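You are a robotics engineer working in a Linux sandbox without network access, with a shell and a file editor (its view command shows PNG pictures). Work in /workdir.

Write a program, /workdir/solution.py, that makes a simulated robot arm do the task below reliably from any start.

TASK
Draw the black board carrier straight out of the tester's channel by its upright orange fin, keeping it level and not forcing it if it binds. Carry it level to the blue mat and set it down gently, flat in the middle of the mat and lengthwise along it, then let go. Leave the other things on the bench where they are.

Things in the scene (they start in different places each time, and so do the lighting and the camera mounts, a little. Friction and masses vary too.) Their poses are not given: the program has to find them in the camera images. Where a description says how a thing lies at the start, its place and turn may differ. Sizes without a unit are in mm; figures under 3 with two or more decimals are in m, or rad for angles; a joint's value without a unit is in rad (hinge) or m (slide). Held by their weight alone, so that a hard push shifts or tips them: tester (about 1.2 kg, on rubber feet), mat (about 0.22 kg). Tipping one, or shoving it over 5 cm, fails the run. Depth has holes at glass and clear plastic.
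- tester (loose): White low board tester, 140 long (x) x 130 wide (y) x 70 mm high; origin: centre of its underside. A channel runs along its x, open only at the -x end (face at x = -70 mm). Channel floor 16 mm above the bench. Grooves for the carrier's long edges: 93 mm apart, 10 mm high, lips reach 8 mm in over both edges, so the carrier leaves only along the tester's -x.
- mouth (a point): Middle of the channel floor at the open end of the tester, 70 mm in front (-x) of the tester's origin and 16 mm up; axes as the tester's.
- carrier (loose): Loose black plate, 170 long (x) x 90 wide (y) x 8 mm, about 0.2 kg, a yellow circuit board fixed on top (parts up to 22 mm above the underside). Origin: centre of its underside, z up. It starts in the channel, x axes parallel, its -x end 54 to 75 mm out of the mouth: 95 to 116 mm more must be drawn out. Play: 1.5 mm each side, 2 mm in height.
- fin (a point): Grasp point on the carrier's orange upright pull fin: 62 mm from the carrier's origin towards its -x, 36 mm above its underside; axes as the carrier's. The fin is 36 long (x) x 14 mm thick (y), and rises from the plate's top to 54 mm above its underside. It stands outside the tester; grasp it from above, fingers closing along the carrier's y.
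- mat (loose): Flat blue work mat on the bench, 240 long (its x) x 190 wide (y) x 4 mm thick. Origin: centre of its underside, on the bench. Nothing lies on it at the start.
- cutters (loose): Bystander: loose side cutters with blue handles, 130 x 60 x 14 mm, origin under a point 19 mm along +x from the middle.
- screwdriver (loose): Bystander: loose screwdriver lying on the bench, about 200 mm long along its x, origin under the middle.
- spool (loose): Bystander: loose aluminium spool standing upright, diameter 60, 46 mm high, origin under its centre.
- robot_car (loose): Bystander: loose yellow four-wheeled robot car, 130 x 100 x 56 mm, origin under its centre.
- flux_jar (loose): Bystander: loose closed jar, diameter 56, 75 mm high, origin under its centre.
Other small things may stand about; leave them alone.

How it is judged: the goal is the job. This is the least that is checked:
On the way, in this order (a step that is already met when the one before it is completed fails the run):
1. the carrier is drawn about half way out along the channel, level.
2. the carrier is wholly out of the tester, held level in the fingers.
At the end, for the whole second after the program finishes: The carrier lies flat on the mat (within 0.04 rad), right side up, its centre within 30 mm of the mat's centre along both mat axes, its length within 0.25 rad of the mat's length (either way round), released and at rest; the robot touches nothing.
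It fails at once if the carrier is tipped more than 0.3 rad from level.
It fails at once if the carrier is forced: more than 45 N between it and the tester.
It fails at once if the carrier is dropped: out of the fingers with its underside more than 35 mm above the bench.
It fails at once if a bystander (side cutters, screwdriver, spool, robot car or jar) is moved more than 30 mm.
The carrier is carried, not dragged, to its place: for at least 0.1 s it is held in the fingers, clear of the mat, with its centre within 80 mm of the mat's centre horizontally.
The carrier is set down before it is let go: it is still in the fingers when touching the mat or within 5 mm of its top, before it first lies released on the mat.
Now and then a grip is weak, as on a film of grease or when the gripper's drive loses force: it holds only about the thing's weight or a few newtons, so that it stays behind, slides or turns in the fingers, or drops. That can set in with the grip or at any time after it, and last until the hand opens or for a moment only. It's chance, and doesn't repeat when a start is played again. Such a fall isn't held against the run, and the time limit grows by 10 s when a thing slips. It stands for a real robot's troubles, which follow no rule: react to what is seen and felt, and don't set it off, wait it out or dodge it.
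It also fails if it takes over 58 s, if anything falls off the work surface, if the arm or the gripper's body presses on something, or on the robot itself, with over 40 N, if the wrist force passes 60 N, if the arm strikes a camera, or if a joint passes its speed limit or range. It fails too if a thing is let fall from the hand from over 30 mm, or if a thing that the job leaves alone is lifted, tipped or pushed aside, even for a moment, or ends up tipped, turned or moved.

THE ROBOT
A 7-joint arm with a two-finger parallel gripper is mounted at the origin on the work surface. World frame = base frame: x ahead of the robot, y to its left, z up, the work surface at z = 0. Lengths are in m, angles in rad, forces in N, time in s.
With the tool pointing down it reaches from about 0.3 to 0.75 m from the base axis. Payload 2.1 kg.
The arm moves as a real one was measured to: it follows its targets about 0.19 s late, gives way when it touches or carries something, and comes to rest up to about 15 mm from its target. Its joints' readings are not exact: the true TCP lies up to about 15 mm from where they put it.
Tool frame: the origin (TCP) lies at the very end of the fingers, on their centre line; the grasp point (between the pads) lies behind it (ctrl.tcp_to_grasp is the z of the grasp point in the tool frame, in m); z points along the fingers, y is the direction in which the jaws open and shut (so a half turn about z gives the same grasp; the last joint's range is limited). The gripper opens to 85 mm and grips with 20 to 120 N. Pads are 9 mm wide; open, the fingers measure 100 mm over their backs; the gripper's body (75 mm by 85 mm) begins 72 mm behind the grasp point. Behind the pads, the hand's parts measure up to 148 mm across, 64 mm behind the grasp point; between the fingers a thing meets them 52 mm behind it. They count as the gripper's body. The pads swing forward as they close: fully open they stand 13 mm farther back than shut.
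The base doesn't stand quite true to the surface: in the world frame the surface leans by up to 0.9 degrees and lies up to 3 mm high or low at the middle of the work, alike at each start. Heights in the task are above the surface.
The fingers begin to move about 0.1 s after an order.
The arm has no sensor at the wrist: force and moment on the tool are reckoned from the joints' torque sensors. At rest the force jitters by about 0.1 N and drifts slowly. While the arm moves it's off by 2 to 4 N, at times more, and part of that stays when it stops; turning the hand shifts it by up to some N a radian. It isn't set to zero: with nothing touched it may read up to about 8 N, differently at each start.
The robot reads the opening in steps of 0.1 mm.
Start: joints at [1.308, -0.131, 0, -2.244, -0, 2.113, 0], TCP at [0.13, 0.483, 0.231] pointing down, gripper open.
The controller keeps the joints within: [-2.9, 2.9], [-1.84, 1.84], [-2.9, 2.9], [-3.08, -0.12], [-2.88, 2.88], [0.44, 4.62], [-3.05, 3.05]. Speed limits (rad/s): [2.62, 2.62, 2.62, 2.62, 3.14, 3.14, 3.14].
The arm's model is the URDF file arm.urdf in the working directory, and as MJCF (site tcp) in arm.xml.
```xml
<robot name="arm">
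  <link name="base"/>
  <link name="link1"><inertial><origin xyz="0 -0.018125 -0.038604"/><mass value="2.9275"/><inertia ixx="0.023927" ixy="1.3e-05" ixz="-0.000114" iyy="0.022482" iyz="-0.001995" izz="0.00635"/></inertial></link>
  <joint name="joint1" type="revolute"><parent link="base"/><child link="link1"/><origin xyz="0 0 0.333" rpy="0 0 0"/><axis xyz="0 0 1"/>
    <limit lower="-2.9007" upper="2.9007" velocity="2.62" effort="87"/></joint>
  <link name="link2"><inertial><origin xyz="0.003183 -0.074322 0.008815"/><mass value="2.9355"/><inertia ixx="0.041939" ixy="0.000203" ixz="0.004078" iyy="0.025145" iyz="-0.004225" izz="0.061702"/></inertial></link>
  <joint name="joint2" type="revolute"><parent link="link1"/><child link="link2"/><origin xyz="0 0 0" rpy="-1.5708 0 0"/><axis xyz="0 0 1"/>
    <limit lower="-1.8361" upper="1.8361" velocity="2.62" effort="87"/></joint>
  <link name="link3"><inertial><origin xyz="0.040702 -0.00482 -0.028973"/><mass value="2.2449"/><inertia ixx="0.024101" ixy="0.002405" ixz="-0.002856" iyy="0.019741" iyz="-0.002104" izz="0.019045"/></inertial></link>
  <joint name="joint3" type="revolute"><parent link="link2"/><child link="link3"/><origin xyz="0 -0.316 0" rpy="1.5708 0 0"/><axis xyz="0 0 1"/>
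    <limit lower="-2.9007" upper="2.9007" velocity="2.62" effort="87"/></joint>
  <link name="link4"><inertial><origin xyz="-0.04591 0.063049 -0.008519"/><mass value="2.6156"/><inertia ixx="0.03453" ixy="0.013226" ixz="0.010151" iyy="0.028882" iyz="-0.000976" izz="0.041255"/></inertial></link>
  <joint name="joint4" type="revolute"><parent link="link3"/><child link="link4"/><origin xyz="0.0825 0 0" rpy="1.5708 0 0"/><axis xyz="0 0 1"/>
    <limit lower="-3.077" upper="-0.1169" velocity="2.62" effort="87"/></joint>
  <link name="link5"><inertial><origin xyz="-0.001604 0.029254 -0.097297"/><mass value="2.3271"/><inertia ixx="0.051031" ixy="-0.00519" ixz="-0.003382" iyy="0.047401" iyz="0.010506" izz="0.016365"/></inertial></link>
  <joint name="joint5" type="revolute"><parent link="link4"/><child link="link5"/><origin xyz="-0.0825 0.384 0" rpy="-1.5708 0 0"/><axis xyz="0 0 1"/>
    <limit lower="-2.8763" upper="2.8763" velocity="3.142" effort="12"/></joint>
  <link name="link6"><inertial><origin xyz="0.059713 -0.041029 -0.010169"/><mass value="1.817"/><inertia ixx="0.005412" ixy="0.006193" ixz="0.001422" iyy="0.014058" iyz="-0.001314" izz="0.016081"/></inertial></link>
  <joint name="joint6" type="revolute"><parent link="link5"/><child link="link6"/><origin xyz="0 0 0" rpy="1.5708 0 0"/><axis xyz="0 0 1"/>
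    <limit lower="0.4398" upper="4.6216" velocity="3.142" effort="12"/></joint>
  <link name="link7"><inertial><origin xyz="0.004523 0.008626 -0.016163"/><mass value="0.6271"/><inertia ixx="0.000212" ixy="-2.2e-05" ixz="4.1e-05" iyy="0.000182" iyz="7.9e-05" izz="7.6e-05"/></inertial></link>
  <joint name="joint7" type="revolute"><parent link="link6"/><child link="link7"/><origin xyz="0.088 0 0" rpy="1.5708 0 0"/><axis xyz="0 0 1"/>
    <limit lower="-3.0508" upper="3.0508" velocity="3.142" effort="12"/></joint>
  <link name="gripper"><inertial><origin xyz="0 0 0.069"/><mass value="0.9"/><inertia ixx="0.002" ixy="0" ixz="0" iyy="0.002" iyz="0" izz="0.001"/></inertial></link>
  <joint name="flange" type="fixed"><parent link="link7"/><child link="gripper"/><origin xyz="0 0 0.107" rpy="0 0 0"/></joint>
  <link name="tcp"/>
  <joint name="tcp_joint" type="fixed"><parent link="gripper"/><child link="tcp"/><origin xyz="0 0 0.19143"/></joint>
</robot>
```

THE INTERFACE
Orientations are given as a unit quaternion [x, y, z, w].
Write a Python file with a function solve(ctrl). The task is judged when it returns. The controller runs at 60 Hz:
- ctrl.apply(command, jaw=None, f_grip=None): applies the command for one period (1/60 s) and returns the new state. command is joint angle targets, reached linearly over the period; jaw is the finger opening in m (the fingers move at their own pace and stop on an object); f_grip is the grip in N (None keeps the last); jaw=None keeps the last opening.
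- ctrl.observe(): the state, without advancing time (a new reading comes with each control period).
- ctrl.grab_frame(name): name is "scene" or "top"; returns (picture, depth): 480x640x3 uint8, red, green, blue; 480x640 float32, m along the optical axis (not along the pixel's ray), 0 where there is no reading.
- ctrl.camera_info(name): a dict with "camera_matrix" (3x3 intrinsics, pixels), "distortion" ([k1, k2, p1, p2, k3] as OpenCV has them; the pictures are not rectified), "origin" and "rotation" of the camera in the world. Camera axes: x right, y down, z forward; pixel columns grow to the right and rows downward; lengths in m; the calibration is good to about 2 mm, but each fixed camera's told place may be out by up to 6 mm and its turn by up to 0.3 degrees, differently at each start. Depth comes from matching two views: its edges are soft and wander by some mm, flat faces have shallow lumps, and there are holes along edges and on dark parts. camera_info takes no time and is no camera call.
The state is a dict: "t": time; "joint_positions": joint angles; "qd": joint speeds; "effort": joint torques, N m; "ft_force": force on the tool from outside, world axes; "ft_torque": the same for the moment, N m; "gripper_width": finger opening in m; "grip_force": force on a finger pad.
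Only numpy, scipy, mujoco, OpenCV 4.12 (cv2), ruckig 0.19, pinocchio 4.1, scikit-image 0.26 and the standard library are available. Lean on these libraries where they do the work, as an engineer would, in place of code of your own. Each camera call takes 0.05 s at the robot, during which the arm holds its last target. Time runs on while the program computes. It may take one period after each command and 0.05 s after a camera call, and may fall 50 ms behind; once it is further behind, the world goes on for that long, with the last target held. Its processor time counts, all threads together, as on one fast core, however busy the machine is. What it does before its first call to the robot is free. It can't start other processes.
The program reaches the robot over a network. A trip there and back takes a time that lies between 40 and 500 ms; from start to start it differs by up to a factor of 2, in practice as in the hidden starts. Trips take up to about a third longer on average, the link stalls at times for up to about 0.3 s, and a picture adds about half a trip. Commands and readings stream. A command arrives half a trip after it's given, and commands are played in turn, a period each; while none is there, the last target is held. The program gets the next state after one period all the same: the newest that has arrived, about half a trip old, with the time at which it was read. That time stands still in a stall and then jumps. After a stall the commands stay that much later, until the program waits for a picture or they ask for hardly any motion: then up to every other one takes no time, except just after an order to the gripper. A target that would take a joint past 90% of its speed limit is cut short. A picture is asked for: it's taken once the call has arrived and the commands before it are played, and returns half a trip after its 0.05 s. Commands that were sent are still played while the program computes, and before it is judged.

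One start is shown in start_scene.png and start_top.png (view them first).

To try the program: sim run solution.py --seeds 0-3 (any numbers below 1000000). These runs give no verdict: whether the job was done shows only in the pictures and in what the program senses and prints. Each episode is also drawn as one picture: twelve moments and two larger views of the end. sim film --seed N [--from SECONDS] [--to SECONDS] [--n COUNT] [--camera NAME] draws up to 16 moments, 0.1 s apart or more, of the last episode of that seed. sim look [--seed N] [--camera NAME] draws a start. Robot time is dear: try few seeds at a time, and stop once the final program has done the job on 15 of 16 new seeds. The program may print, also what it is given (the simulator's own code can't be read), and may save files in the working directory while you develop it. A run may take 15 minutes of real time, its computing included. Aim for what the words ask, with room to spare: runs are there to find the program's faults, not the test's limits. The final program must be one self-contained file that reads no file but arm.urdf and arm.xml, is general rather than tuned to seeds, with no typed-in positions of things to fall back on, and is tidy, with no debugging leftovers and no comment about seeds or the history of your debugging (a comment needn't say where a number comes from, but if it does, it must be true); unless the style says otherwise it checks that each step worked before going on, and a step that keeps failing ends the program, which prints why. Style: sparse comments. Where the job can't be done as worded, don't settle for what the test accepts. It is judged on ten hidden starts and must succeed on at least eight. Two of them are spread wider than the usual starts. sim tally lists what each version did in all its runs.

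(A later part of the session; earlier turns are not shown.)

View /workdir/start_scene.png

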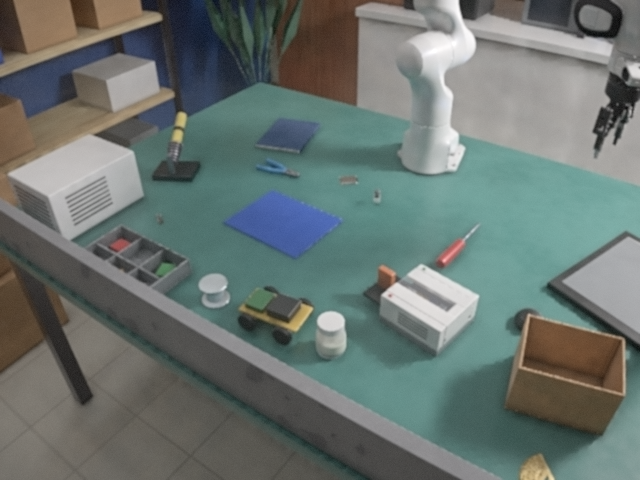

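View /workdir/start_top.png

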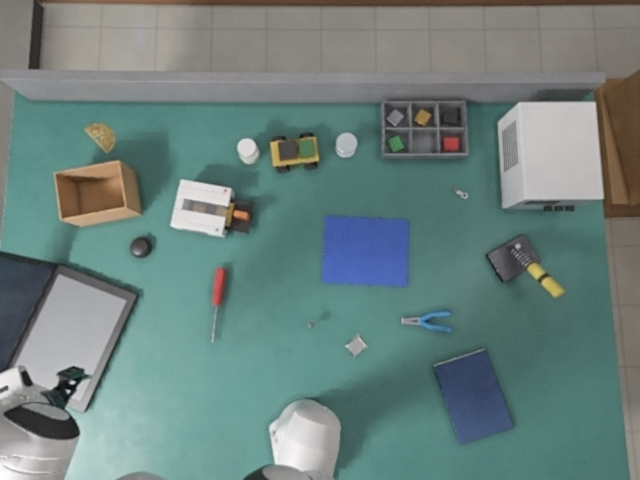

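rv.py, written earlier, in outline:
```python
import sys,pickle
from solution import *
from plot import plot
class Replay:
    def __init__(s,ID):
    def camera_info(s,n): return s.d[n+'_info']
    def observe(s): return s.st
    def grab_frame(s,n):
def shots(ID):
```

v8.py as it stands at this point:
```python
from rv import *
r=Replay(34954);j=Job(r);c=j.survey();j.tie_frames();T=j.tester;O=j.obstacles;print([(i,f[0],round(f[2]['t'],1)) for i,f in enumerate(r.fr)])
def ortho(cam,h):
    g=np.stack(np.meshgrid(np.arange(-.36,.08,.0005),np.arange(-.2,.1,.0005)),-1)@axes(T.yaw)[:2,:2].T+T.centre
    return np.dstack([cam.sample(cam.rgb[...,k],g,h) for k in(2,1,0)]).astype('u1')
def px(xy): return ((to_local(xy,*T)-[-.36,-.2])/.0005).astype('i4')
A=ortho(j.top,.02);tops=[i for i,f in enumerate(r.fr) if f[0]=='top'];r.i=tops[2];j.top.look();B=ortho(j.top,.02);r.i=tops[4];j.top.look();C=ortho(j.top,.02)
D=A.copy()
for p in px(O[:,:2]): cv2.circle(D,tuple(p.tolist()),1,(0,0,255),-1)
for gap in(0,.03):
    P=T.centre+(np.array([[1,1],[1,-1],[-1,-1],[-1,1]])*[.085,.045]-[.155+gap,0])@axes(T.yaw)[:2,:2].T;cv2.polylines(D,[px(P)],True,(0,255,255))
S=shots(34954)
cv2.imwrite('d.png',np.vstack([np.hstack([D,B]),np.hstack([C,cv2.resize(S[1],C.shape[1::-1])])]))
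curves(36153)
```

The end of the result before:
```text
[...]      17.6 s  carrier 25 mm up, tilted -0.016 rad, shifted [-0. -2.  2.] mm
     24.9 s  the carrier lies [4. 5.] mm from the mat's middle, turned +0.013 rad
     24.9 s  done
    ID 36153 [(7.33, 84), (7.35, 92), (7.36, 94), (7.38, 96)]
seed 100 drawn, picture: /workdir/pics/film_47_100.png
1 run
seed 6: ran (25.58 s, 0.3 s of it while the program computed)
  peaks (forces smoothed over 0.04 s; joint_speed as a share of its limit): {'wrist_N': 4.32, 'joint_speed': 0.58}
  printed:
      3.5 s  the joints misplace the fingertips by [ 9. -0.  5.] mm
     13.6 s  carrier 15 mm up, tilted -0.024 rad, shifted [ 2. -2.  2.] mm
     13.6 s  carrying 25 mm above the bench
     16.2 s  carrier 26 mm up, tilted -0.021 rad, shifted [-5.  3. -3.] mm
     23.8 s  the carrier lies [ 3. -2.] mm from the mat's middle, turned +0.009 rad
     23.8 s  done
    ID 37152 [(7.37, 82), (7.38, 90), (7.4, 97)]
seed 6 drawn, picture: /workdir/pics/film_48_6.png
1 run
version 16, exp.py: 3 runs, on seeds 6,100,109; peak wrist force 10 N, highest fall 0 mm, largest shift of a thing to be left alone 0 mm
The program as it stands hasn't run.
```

```bash
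cd /workdir; mk(){ (cat solution.py; echo "WHEN,DUR,WIDTH,HIDE,BIND=$2"; cat inj.py rec.py) > $1; }
mk ia.py "7.6,0.8,0.024,True,True"; sim run ia.py --seeds 23; sim tally | tail -2
sim run solution.py --seeds 200-207 | grep -v -e printed -e drawn -e misplace;  sim tally | tail -1
```

```text
seed 23: ran (45.93 s, 0.45 s of it while the program computed)
  peaks (forces smoothed over 0.04 s; joint_speed as a share of its limit): {'wrist_N': 8.83, 'joint_speed': 0.55}
  printed:
      3.3 s  the joints misplace the fingertips by [7. 3. 3.] mm
      8.9 s  the carrier binds: easing off
     16.0 s  the grip gave way while drawing
     20.0 s  the carrier lies [303. 133.] mm from the mat's middle, turned -0.229 rad
     23.1 s  the joints misplace the fingertips by [9. 2. 1.] mm
     31.7 s  carrier 16 mm up, tilted +0.016 rad, shifted [-6.  3. -2.] mm
     31.7 s  carrying 25 mm above the bench
     34.1 s  carrier 23 mm up, tilted -0.022 rad, shifted [ 1. -4.  4.] mm
     36.4 s  carrier 26 mm up, tilted -0.021 rad, shifted [-3.  1.  0.] mm
     44.0 s  the carrier lies [7. 6.] mm from the mat's middle, turned +0.031 rad
     44.0 s  done
    ID 35723 [(7.44, 96), (15.93, 0), (27.07, 72), (27.08, 80), (27.1, 88), (27.12, 96)]
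seed 23 drawn, picture: /workdir/pics/film_49_23.png
1 run
version 17, ia.py: 1 runs, on seeds 23; peak wrist force 9 N, highest fall 0 mm, largest shift of a thing to be left alone 0 mm
The program as it stands hasn't run.
seed 200: ran (54.26 s, 0.1 s of it while the program computed)
  peaks (forces smoothed over 0.04 s; joint_speed as a share of its limit): {'wrist_N': 8.18, 'joint_speed': 0.55}
      7.9 s  the grip gave way while drawing
     11.9 s  the carrier lies [ 349. -122.] mm from the mat's middle, turned -0.134 rad
     21.7 s  the grip gave way while drawing
     25.7 s  the carrier lies [ 355. -124.] mm from the mat's middle, turned -0.134 rad
     33.2 s  the grip is weak: gripping again
     41.0 s  carrier 15 mm up, tilted -0.012 rad, shifted [-2. -1.  2.] mm
     41.0 s  carrying 25 mm above the bench
     43.1 s  carrier 24 mm up, tilted -0.023 rad, shifted [-1. -0. -0.] mm
     45.2 s  carrier 23 mm up, tilted -0.027 rad, shifted [-1. -1.  0.] mm
     52.5 s  the carrier lies [ 4. -1.] mm from the mat's middle, turned +0.026 rad
     52.5 s  done
seed 201: ran (27.12 s, 0.22 s of it while the program computed)
  peaks (forces smoothed over 0.04 s; joint_speed as a share of its limit): {'wrist_N': 6.74, 'joint_speed': 0.55}
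      7.8 s  the grip is weak: gripping again
     15.3 s  carrier 16 mm up, tilted -0.024 rad, shifted [-3. -3.  2.] mm
     15.3 s  carrying 25 mm above the bench
     18.2 s  carrier 28 mm up, tilted -0.020 rad, shifted [-2.  1.  0.] mm
     25.5 s  the carrier lies [5. 5.] mm from the mat's middle, turned +0.028 rad
     25.5 s  done
seed 202: ran (27.15 s, 0.17 s of it while the program computed)
  peaks (forces smoothed over 0.04 s; joint_speed as a share of its limit): {'wrist_N': 5.1, 'joint_speed': 0.58}
     12.8 s  carrier 14 mm up, tilted -0.026 rad, shifted [-1. -7.  3.] mm
     12.8 s  carrying 25 mm above the bench
     15.5 s  carrier 31 mm up, tilted -0.001 rad, shifted [-3.  4. -3.] mm
     18.1 s  carrier 27 mm up, tilted +0.003 rad, shifted [-3.  2.  1.] mm
     25.6 s  the carrier lies [7. 3.] mm from the mat's middle, turned +0.005 rad
     25.6 s  done
seed 203: ran (37.87 s, 0.22 s of it while the program computed)
  peaks (forces smoothed over 0.04 s; joint_speed as a share of its limit): {'wrist_N': 8.75, 'joint_speed': 0.56}
      7.7 s  the grip gave way while drawing
     11.5 s  the carrier lies [326. 208.] mm from the mat's middle, turned -0.036 rad
     24.3 s  carrier 17 mm up, tilted +0.008 rad, shifted [-2. -0. -0.] mm
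     24.3 s  carrying 25 mm above the bench
     26.6 s  carrier 23 mm up, tilted -0.034 rad, shifted [-1. -2.  3.] mm
     28.9 s  carrier 27 mm up, tilted +0.002 rad, shifted [-4.  2. -1.] mm
     36.3 s  the carrier lies [4. 8.] mm from the mat's middle, turned +0.020 rad
     36.3 s  done
seed 204: ran (26.04 s, 0.17 s of it while the program computed)
  peaks (forces smoothed over 0.04 s; joint_speed as a share of its limit): {'wrist_N': 5.18, 'joint_speed': 0.57}
     13.0 s  carrier 16 mm up, tilted +0.041 rad, shifted [-3. -1.  1.] mm
     13.0 s  carrying 25 mm above the bench
     15.1 s  carrier 25 mm up, tilted +0.018 rad, shifted [-0. -1.  2.] mm
     17.1 s  carrier 28 mm up, tilted +0.026 rad, shifted [-3.  2. -1.] mm
     24.4 s  the carrier lies [3. 5.] mm from the mat's middle, turned +0.007 rad
     24.4 s  done
seed 205: ran (26.31 s, 0.19 s of it while the program computed)
  peaks (forces smoothed over 0.04 s; joint_speed as a share of its limit): {'wrist_N': 5.67, 'joint_speed': 0.56}
     13.1 s  carrier 15 mm up, tilted -0.033 rad, shifted [ 1. -3.  2.] mm
     13.1 s  carrying 25 mm above the bench
     15.3 s  carrier 29 mm up, tilted -0.002 rad, shifted [-2.  2. -1.] mm
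     17.4 s  carrier 27 mm up, tilted -0.002 rad, shifted [-3.  1.  1.] mm
     24.7 s  the carrier lies [8. 5.] mm from the mat's middle, turned +0.012 rad
     24.7 s  done
seed 206: ran (27.1 s, 0.22 s of it while the program computed)
  peaks (forces smoothed over 0.04 s; joint_speed as a share of its limit): {'wrist_N': 5.34, 'joint_speed': 0.59}
     12.9 s  carrier 14 mm up, tilted -0.024 rad, shifted [-2. -6.  3.] mm
     12.9 s  carrying 25 mm above the bench
     15.5 s  carrier 31 mm up, tilted -0.005 rad, shifted [-6.  4. -3.] mm
     18.1 s  carrier 26 mm up, tilted -0.000 rad, shifted [-3.  1.  2.] mm
     25.4 s  the carrier lies [7. 2.] mm from the mat's middle, turned +0.003 rad
     25.4 s  done
seed 207: ran (26.52 s, 0.17 s of it while the program computed)
  peaks (forces smoothed over 0.04 s; joint_speed as a share of its limit): {'wrist_N': 5.76, 'joint_speed': 0.55}
     13.3 s  carrier 14 mm up, tilted -0.038 rad, shifted [ 0. -4.  3.] mm
     13.3 s  carrying 25 mm above the bench
     15.4 s  carrier 28 mm up, tilted -0.028 rad, shifted [-0.  0.  0.] mm
     17.5 s  carrier 29 mm up, tilted +0.011 rad, shifted [-3.  3. -2.] mm
     24.9 s  the carrier lies [7. 4.] mm from the mat's middle, turned +0.031 rad
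     24.9 s  done
8 run
version 18, solution.py as it stands: 8 runs, on seeds 200-207; peak wrist force 9 N, highest fall 0 mm, largest shift of a thing to be left alone 0 mm
```

```bash
cd /workdir; cat solution.py rec.py > exp.py; for s in 200 203; do sim run exp.py --seeds $s | grep -v -e printed -e drawn -e misplace -e 'mm up'; done
```

```bash
cd /workdir; sim run solution.py --seeds 208-215 | grep -v -e printed -e drawn -e misplace;  sim tally | tail -3
```

```text
seed 200: ran (26.62 s, 0.31 s of it while the program computed)
  peaks (forces smoothed over 0.04 s; joint_speed as a share of its limit): {'wrist_N': 4.76, 'joint_speed': 0.53}
     13.3 s  carrying 25 mm above the bench
     24.9 s  the carrier lies [ 3. -1.] mm from the mat's middle, turned +0.018 rad
     24.9 s  done
    ID 36216 [(7.53, 77), (7.54, 86), (7.56, 94), (7.58, 97)]
1 run
seed 203: ran (26.87 s, 0.36 s of it while the program computed)
  peaks (forces smoothed over 0.04 s; joint_speed as a share of its limit): {'wrist_N': 4.75, 'joint_speed': 0.56}
     12.9 s  carrying 25 mm above the bench
     25.2 s  the carrier lies [5. 7.] mm from the mat's middle, turned +0.024 rad
     25.2 s  done
    ID 37355 [(7.27, 86), (7.28, 95), (7.3, 97)]
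1 run
```

```text
seed 208: ran (16.14 s, 0.13 s of it while the program computed)
  peaks (forces smoothed over 0.04 s; joint_speed as a share of its limit): {'wrist_N': 18.37, 'joint_speed': 0.62}
     10.2 s  the fingers met something on the way down
     14.1 s  giving up: cannot see the carrier
seed 209: ran (27.48 s, 0.21 s of it while the program computed)
  peaks (forces smoothed over 0.04 s; joint_speed as a share of its limit): {'wrist_N': 5.25, 'joint_speed': 0.58}
     12.9 s  carrier 18 mm up, tilted +0.016 rad, shifted [-5.  0. -1.] mm
     12.9 s  carrying 25 mm above the bench
     15.7 s  carrier 25 mm up, tilted -0.026 rad, shifted [-3. -2.  2.] mm
     18.4 s  carrier 24 mm up, tilted -0.035 rad, shifted [-3.  2.  3.] mm
     25.8 s  the carrier lies [7. 2.] mm from the mat's middle, turned +0.019 rad
     25.8 s  done
seed 210: ran (30.32 s, 0.19 s of it while the program computed)
  peaks (forces smoothed over 0.04 s; joint_speed as a share of its limit): {'wrist_N': 3.97, 'joint_speed': 0.59}
     13.0 s  carrier 16 mm up, tilted -0.010 rad, shifted [-3. -3.  1.] mm
     14.5 s  carrier 15 mm up, tilted -0.006 rad, shifted [-0.  0. -1.] mm
     14.5 s  carrying 93 mm above the bench
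     17.1 s  carrier 90 mm up, tilted -0.002 rad, shifted [ 0.  1. -0.] mm
     19.9 s  carrier 92 mm up, tilted -0.024 rad, shifted [-4. -1.  2.] mm
     28.7 s  the carrier lies [6. 0.] mm from the mat's middle, turned +0.038 rad
     28.7 s  done
seed 211: ran (27.28 s, 0.19 s of it while the program computed)
  peaks (forces smoothed over 0.04 s; joint_speed as a share of its limit): {'wrist_N': 5.63, 'joint_speed': 0.55}
     13.1 s  carrier 14 mm up, tilted -0.030 rad, shifted [-0. -5.  3.] mm
     13.1 s  carrying 25 mm above the bench
     15.6 s  carrier 25 mm up, tilted +0.001 rad, shifted [-3.  3. -3.] mm
     18.1 s  carrier 30 mm up, tilted +0.031 rad, shifted [-4.  3. -3.] mm
     25.7 s  the carrier lies [3. 6.] mm from the mat's middle, turned -0.007 rad
     25.7 s  done
seed 212: ran (25.46 s, 0.17 s of it while the program computed)
  peaks (forces smoothed over 0.04 s; joint_speed as a share of its limit): {'wrist_N': 4.43, 'joint_speed': 0.6}
     13.0 s  carrier 21 mm up, tilted +0.020 rad, shifted [ 0. -1. -0.] mm
     13.0 s  carrying 25 mm above the bench
     15.3 s  carrier 19 mm up, tilted -0.055 rad, shifted [-3. -2.  3.] mm
     23.9 s  the carrier lies [2. 0.] mm from the mat's middle, turned +0.049 rad
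     23.9 s  done
seed 213: ran (26.07 s, 0.17 s of it while the program computed)
  peaks (forces smoothed over 0.04 s; joint_speed as a share of its limit): {'wrist_N': 5.8, 'joint_speed': 0.56}
     12.9 s  carrier 15 mm up, tilted -0.020 rad, shifted [-1. -3.  1.] mm
     12.9 s  carrying 25 mm above the bench
     15.0 s  carrier 27 mm up, tilted -0.016 rad, shifted [-1.  0.  1.] mm
     17.1 s  carrier 27 mm up, tilted -0.013 rad, shifted [-3.  2.  1.] mm
     24.5 s  the carrier lies [6. 3.] mm from the mat's middle, turned +0.018 rad
     24.5 s  done
seed 214: ran (27.26 s, 0.17 s of it while the program computed)
  peaks (forces smoothed over 0.04 s; joint_speed as a share of its limit): {'wrist_N': 5.25, 'joint_speed': 0.62}
     13.1 s  carrier 17 mm up, tilted -0.001 rad, shifted [-1. -5. -0.] mm
     13.1 s  carrying 25 mm above the bench
     15.7 s  carrier 24 mm up, tilted -0.037 rad, shifted [-0. -1.  3.] mm
     18.1 s  carrier 27 mm up, tilted +0.006 rad, shifted [-2.  2. -1.] mm
     25.6 s  the carrier lies [6. 7.] mm from the mat's middle, turned +0.030 rad
     25.6 s  done
seed 215: ran (24.91 s, 0.19 s of it while the program computed)
  peaks (forces smoothed over 0.04 s; joint_speed as a share of its limit): {'wrist_N': 4.92, 'joint_speed': 0.57}
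     13.3 s  carrier 17 mm up, tilted -0.002 rad, shifted [ 3. -6.  3.] mm
     13.3 s  carrying 25 mm above the bench
     15.8 s  carrier 26 mm up, tilted -0.015 rad, shifted [-2.  2.  1.] mm
     23.2 s  the carrier lies [7. 5.] mm from the mat's middle, turned +0.007 rad
     23.2 s  done
8 run
version 16, exp.py: 5 runs, on seeds 6,100,109,200,203; peak wrist force 10 N, highest fall 0 mm, largest shift of a thing to be left alone 0 mm
version 17, ia.py: 1 runs, on seeds 23; peak wrist force 9 N, highest fall 0 mm, largest shift of a thing to be left alone 0 mm
version 18, solution.py as it stands: 16 runs, on seeds 200-215; peak wrist force 18 N, highest fall 2 mm, largest shift of a thing to be left alone 19 mm
```

```bash
cd /workdir; ls pics | grep -e _208 -e _210; cp pics/film_*_208.png a.png; cp pics/film_*_210.png b.png; sim run exp.py --seeds 208 | grep -v drawn; sim tally | grep 'version 16';  sim run exp.py --seeds 210 | grep -v drawn; sim tally | grep 'version 16'
```

View /workdir/a.png

View /workdir/b.png

```text
film_67_208.png
film_67_210.png
seed 208: ran (16.6 s, 0.46 s of it while the program computed)
  peaks (forces smoothed over 0.04 s; joint_speed as a share of its limit): {'wrist_N': 15.85, 'joint_speed': 0.62}
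  printed:
      6.9 s  the joints misplace the fingertips by [  0.  -0. -21.] mm
     10.4 s  the fingers met something on the way down
     14.4 s  giving up: cannot see the carrier
    ID 37271 []
1 run
version 16, exp.py: 6 runs, on seeds 6,100,109,200,203,208; peak wrist force 16 N, highest fall 0 mm, largest shift of a thing to be left alone 0 mm
seed 210: ran (30.45 s, 0.33 s of it while the program computed)
  peaks (forces smoothed over 0.04 s; joint_speed as a share of its limit): {'wrist_N': 4.0, 'joint_speed': 0.59}
  printed:
      3.8 s  the joints misplace the fingertips by [6. 9. 5.] mm
     13.1 s  carrier 15 mm up, tilted -0.017 rad, shifted [-3. -3.  1.] mm
     14.6 s  carrier 15 mm up, tilted -0.009 rad, shifted [-0. -0. -1.] mm
     14.6 s  carrying 91 mm above the bench
     17.1 s  carrier 88 mm up, tilted +0.006 rad, shifted [ 1.  1. -0.] mm
     20.0 s  carrier 92 mm up, tilted -0.008 rad, shifted [-4.  1.  1.] mm
     28.8 s  the carrier lies [ 7. -0.] mm from the mat's middle, turned +0.017 rad
     28.8 s  done
    ID 37149 [(7.86, 78), (7.88, 87), (7.89, 95), (7.91, 97)]
1 run
version 16, exp.py: 7 runs, on seeds 6,100,109,200,203,208,210; peak wrist force 16 N, highest fall 2 mm, largest shift of a thing to be left alone 20 mm
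```

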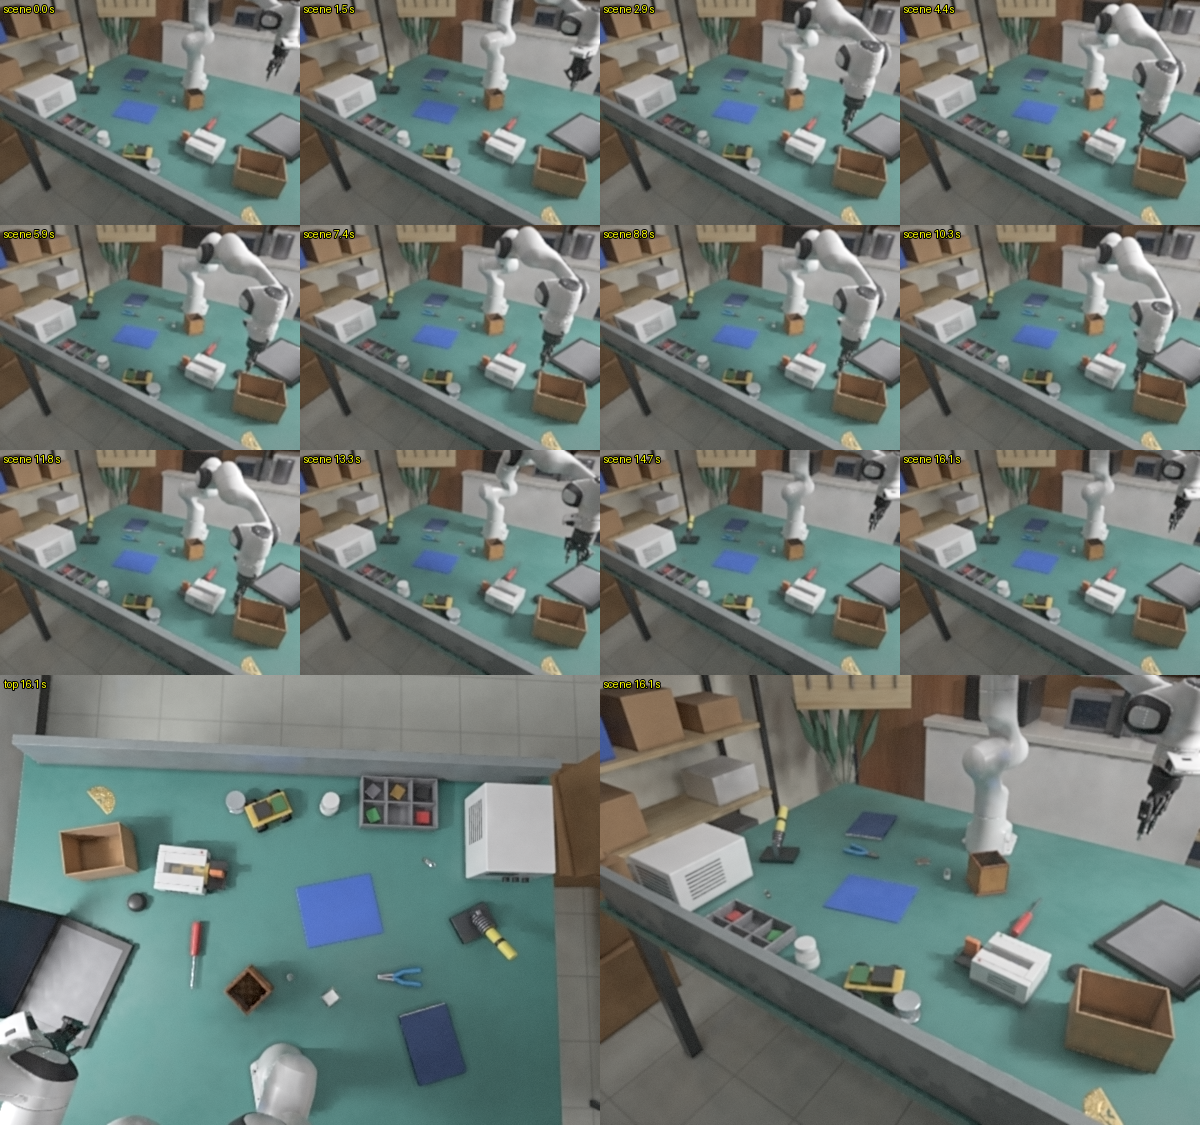

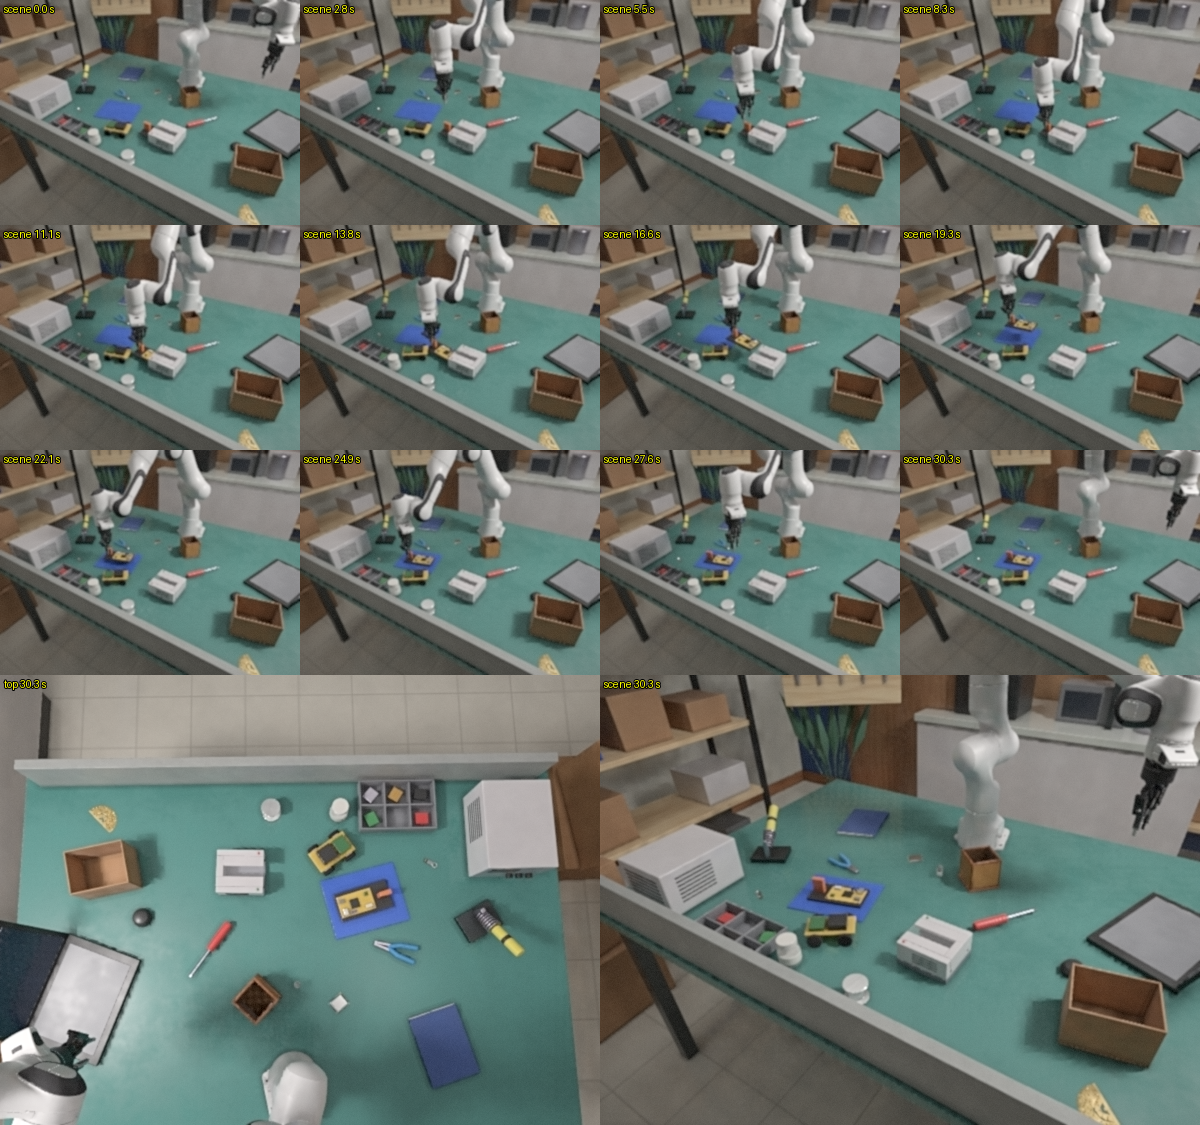

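```bash
cd /workdir; cat > v8.py <<'E'
from rv import *
r=Replay(37149);j=Job(r);c=j.survey();j.tie_frames();T=j.tester;O=j.obstacles
def ortho(cam,h):
    g=np.stack(np.meshgrid(np.arange(-.36,.08,.0005),np.arange(-.15,.1,.0005)),-1)@axes(T.yaw)[:2,:2].T+T.centre
    return np.dstack([cam.sample(cam.rgb[...,k],g,h) for k in(2,1,0)]).astype('u1')
def px(xy): return ((to_local(xy,*T)-[-.36,-.15])/.0005).astype('i4')
A=ortho(j.top,.02);tops=[i for i,f in enumerate(r.fr) if f[0]=='top'];r.i=tops[2];j.top.look();B=ortho(j.top,.02)
D=A.copy()
for p in px(O[:,:2]): cv2.circle(D,tuple(p.tolist()),1,(0,0,255),-1)
for gap in(0,.03):
    P=T.centre+(np.array([[1,1],[1,-1],[-1,-1],[-1,1]])*[.085,.045]-[.155+gap,0])@axes(T.yaw)[:2,:2].T
    for I in(D,B):cv2.polylines(I,[px(P)],True,(0,255,255))
print(j.sidestep(Rect(T.centre-unit(T.yaw)*.185,T.yaw)))
S=shots(37149)
cv2.imwrite('d.png',np.vstack([np.hstack([D,B]),np.hstack([cv2.resize(S[k],B.shape[1::-1]) for k in(1,2)])]))
E
python3 v8.py
```

View /workdir/d.png

```text
0.05347910424708523
```

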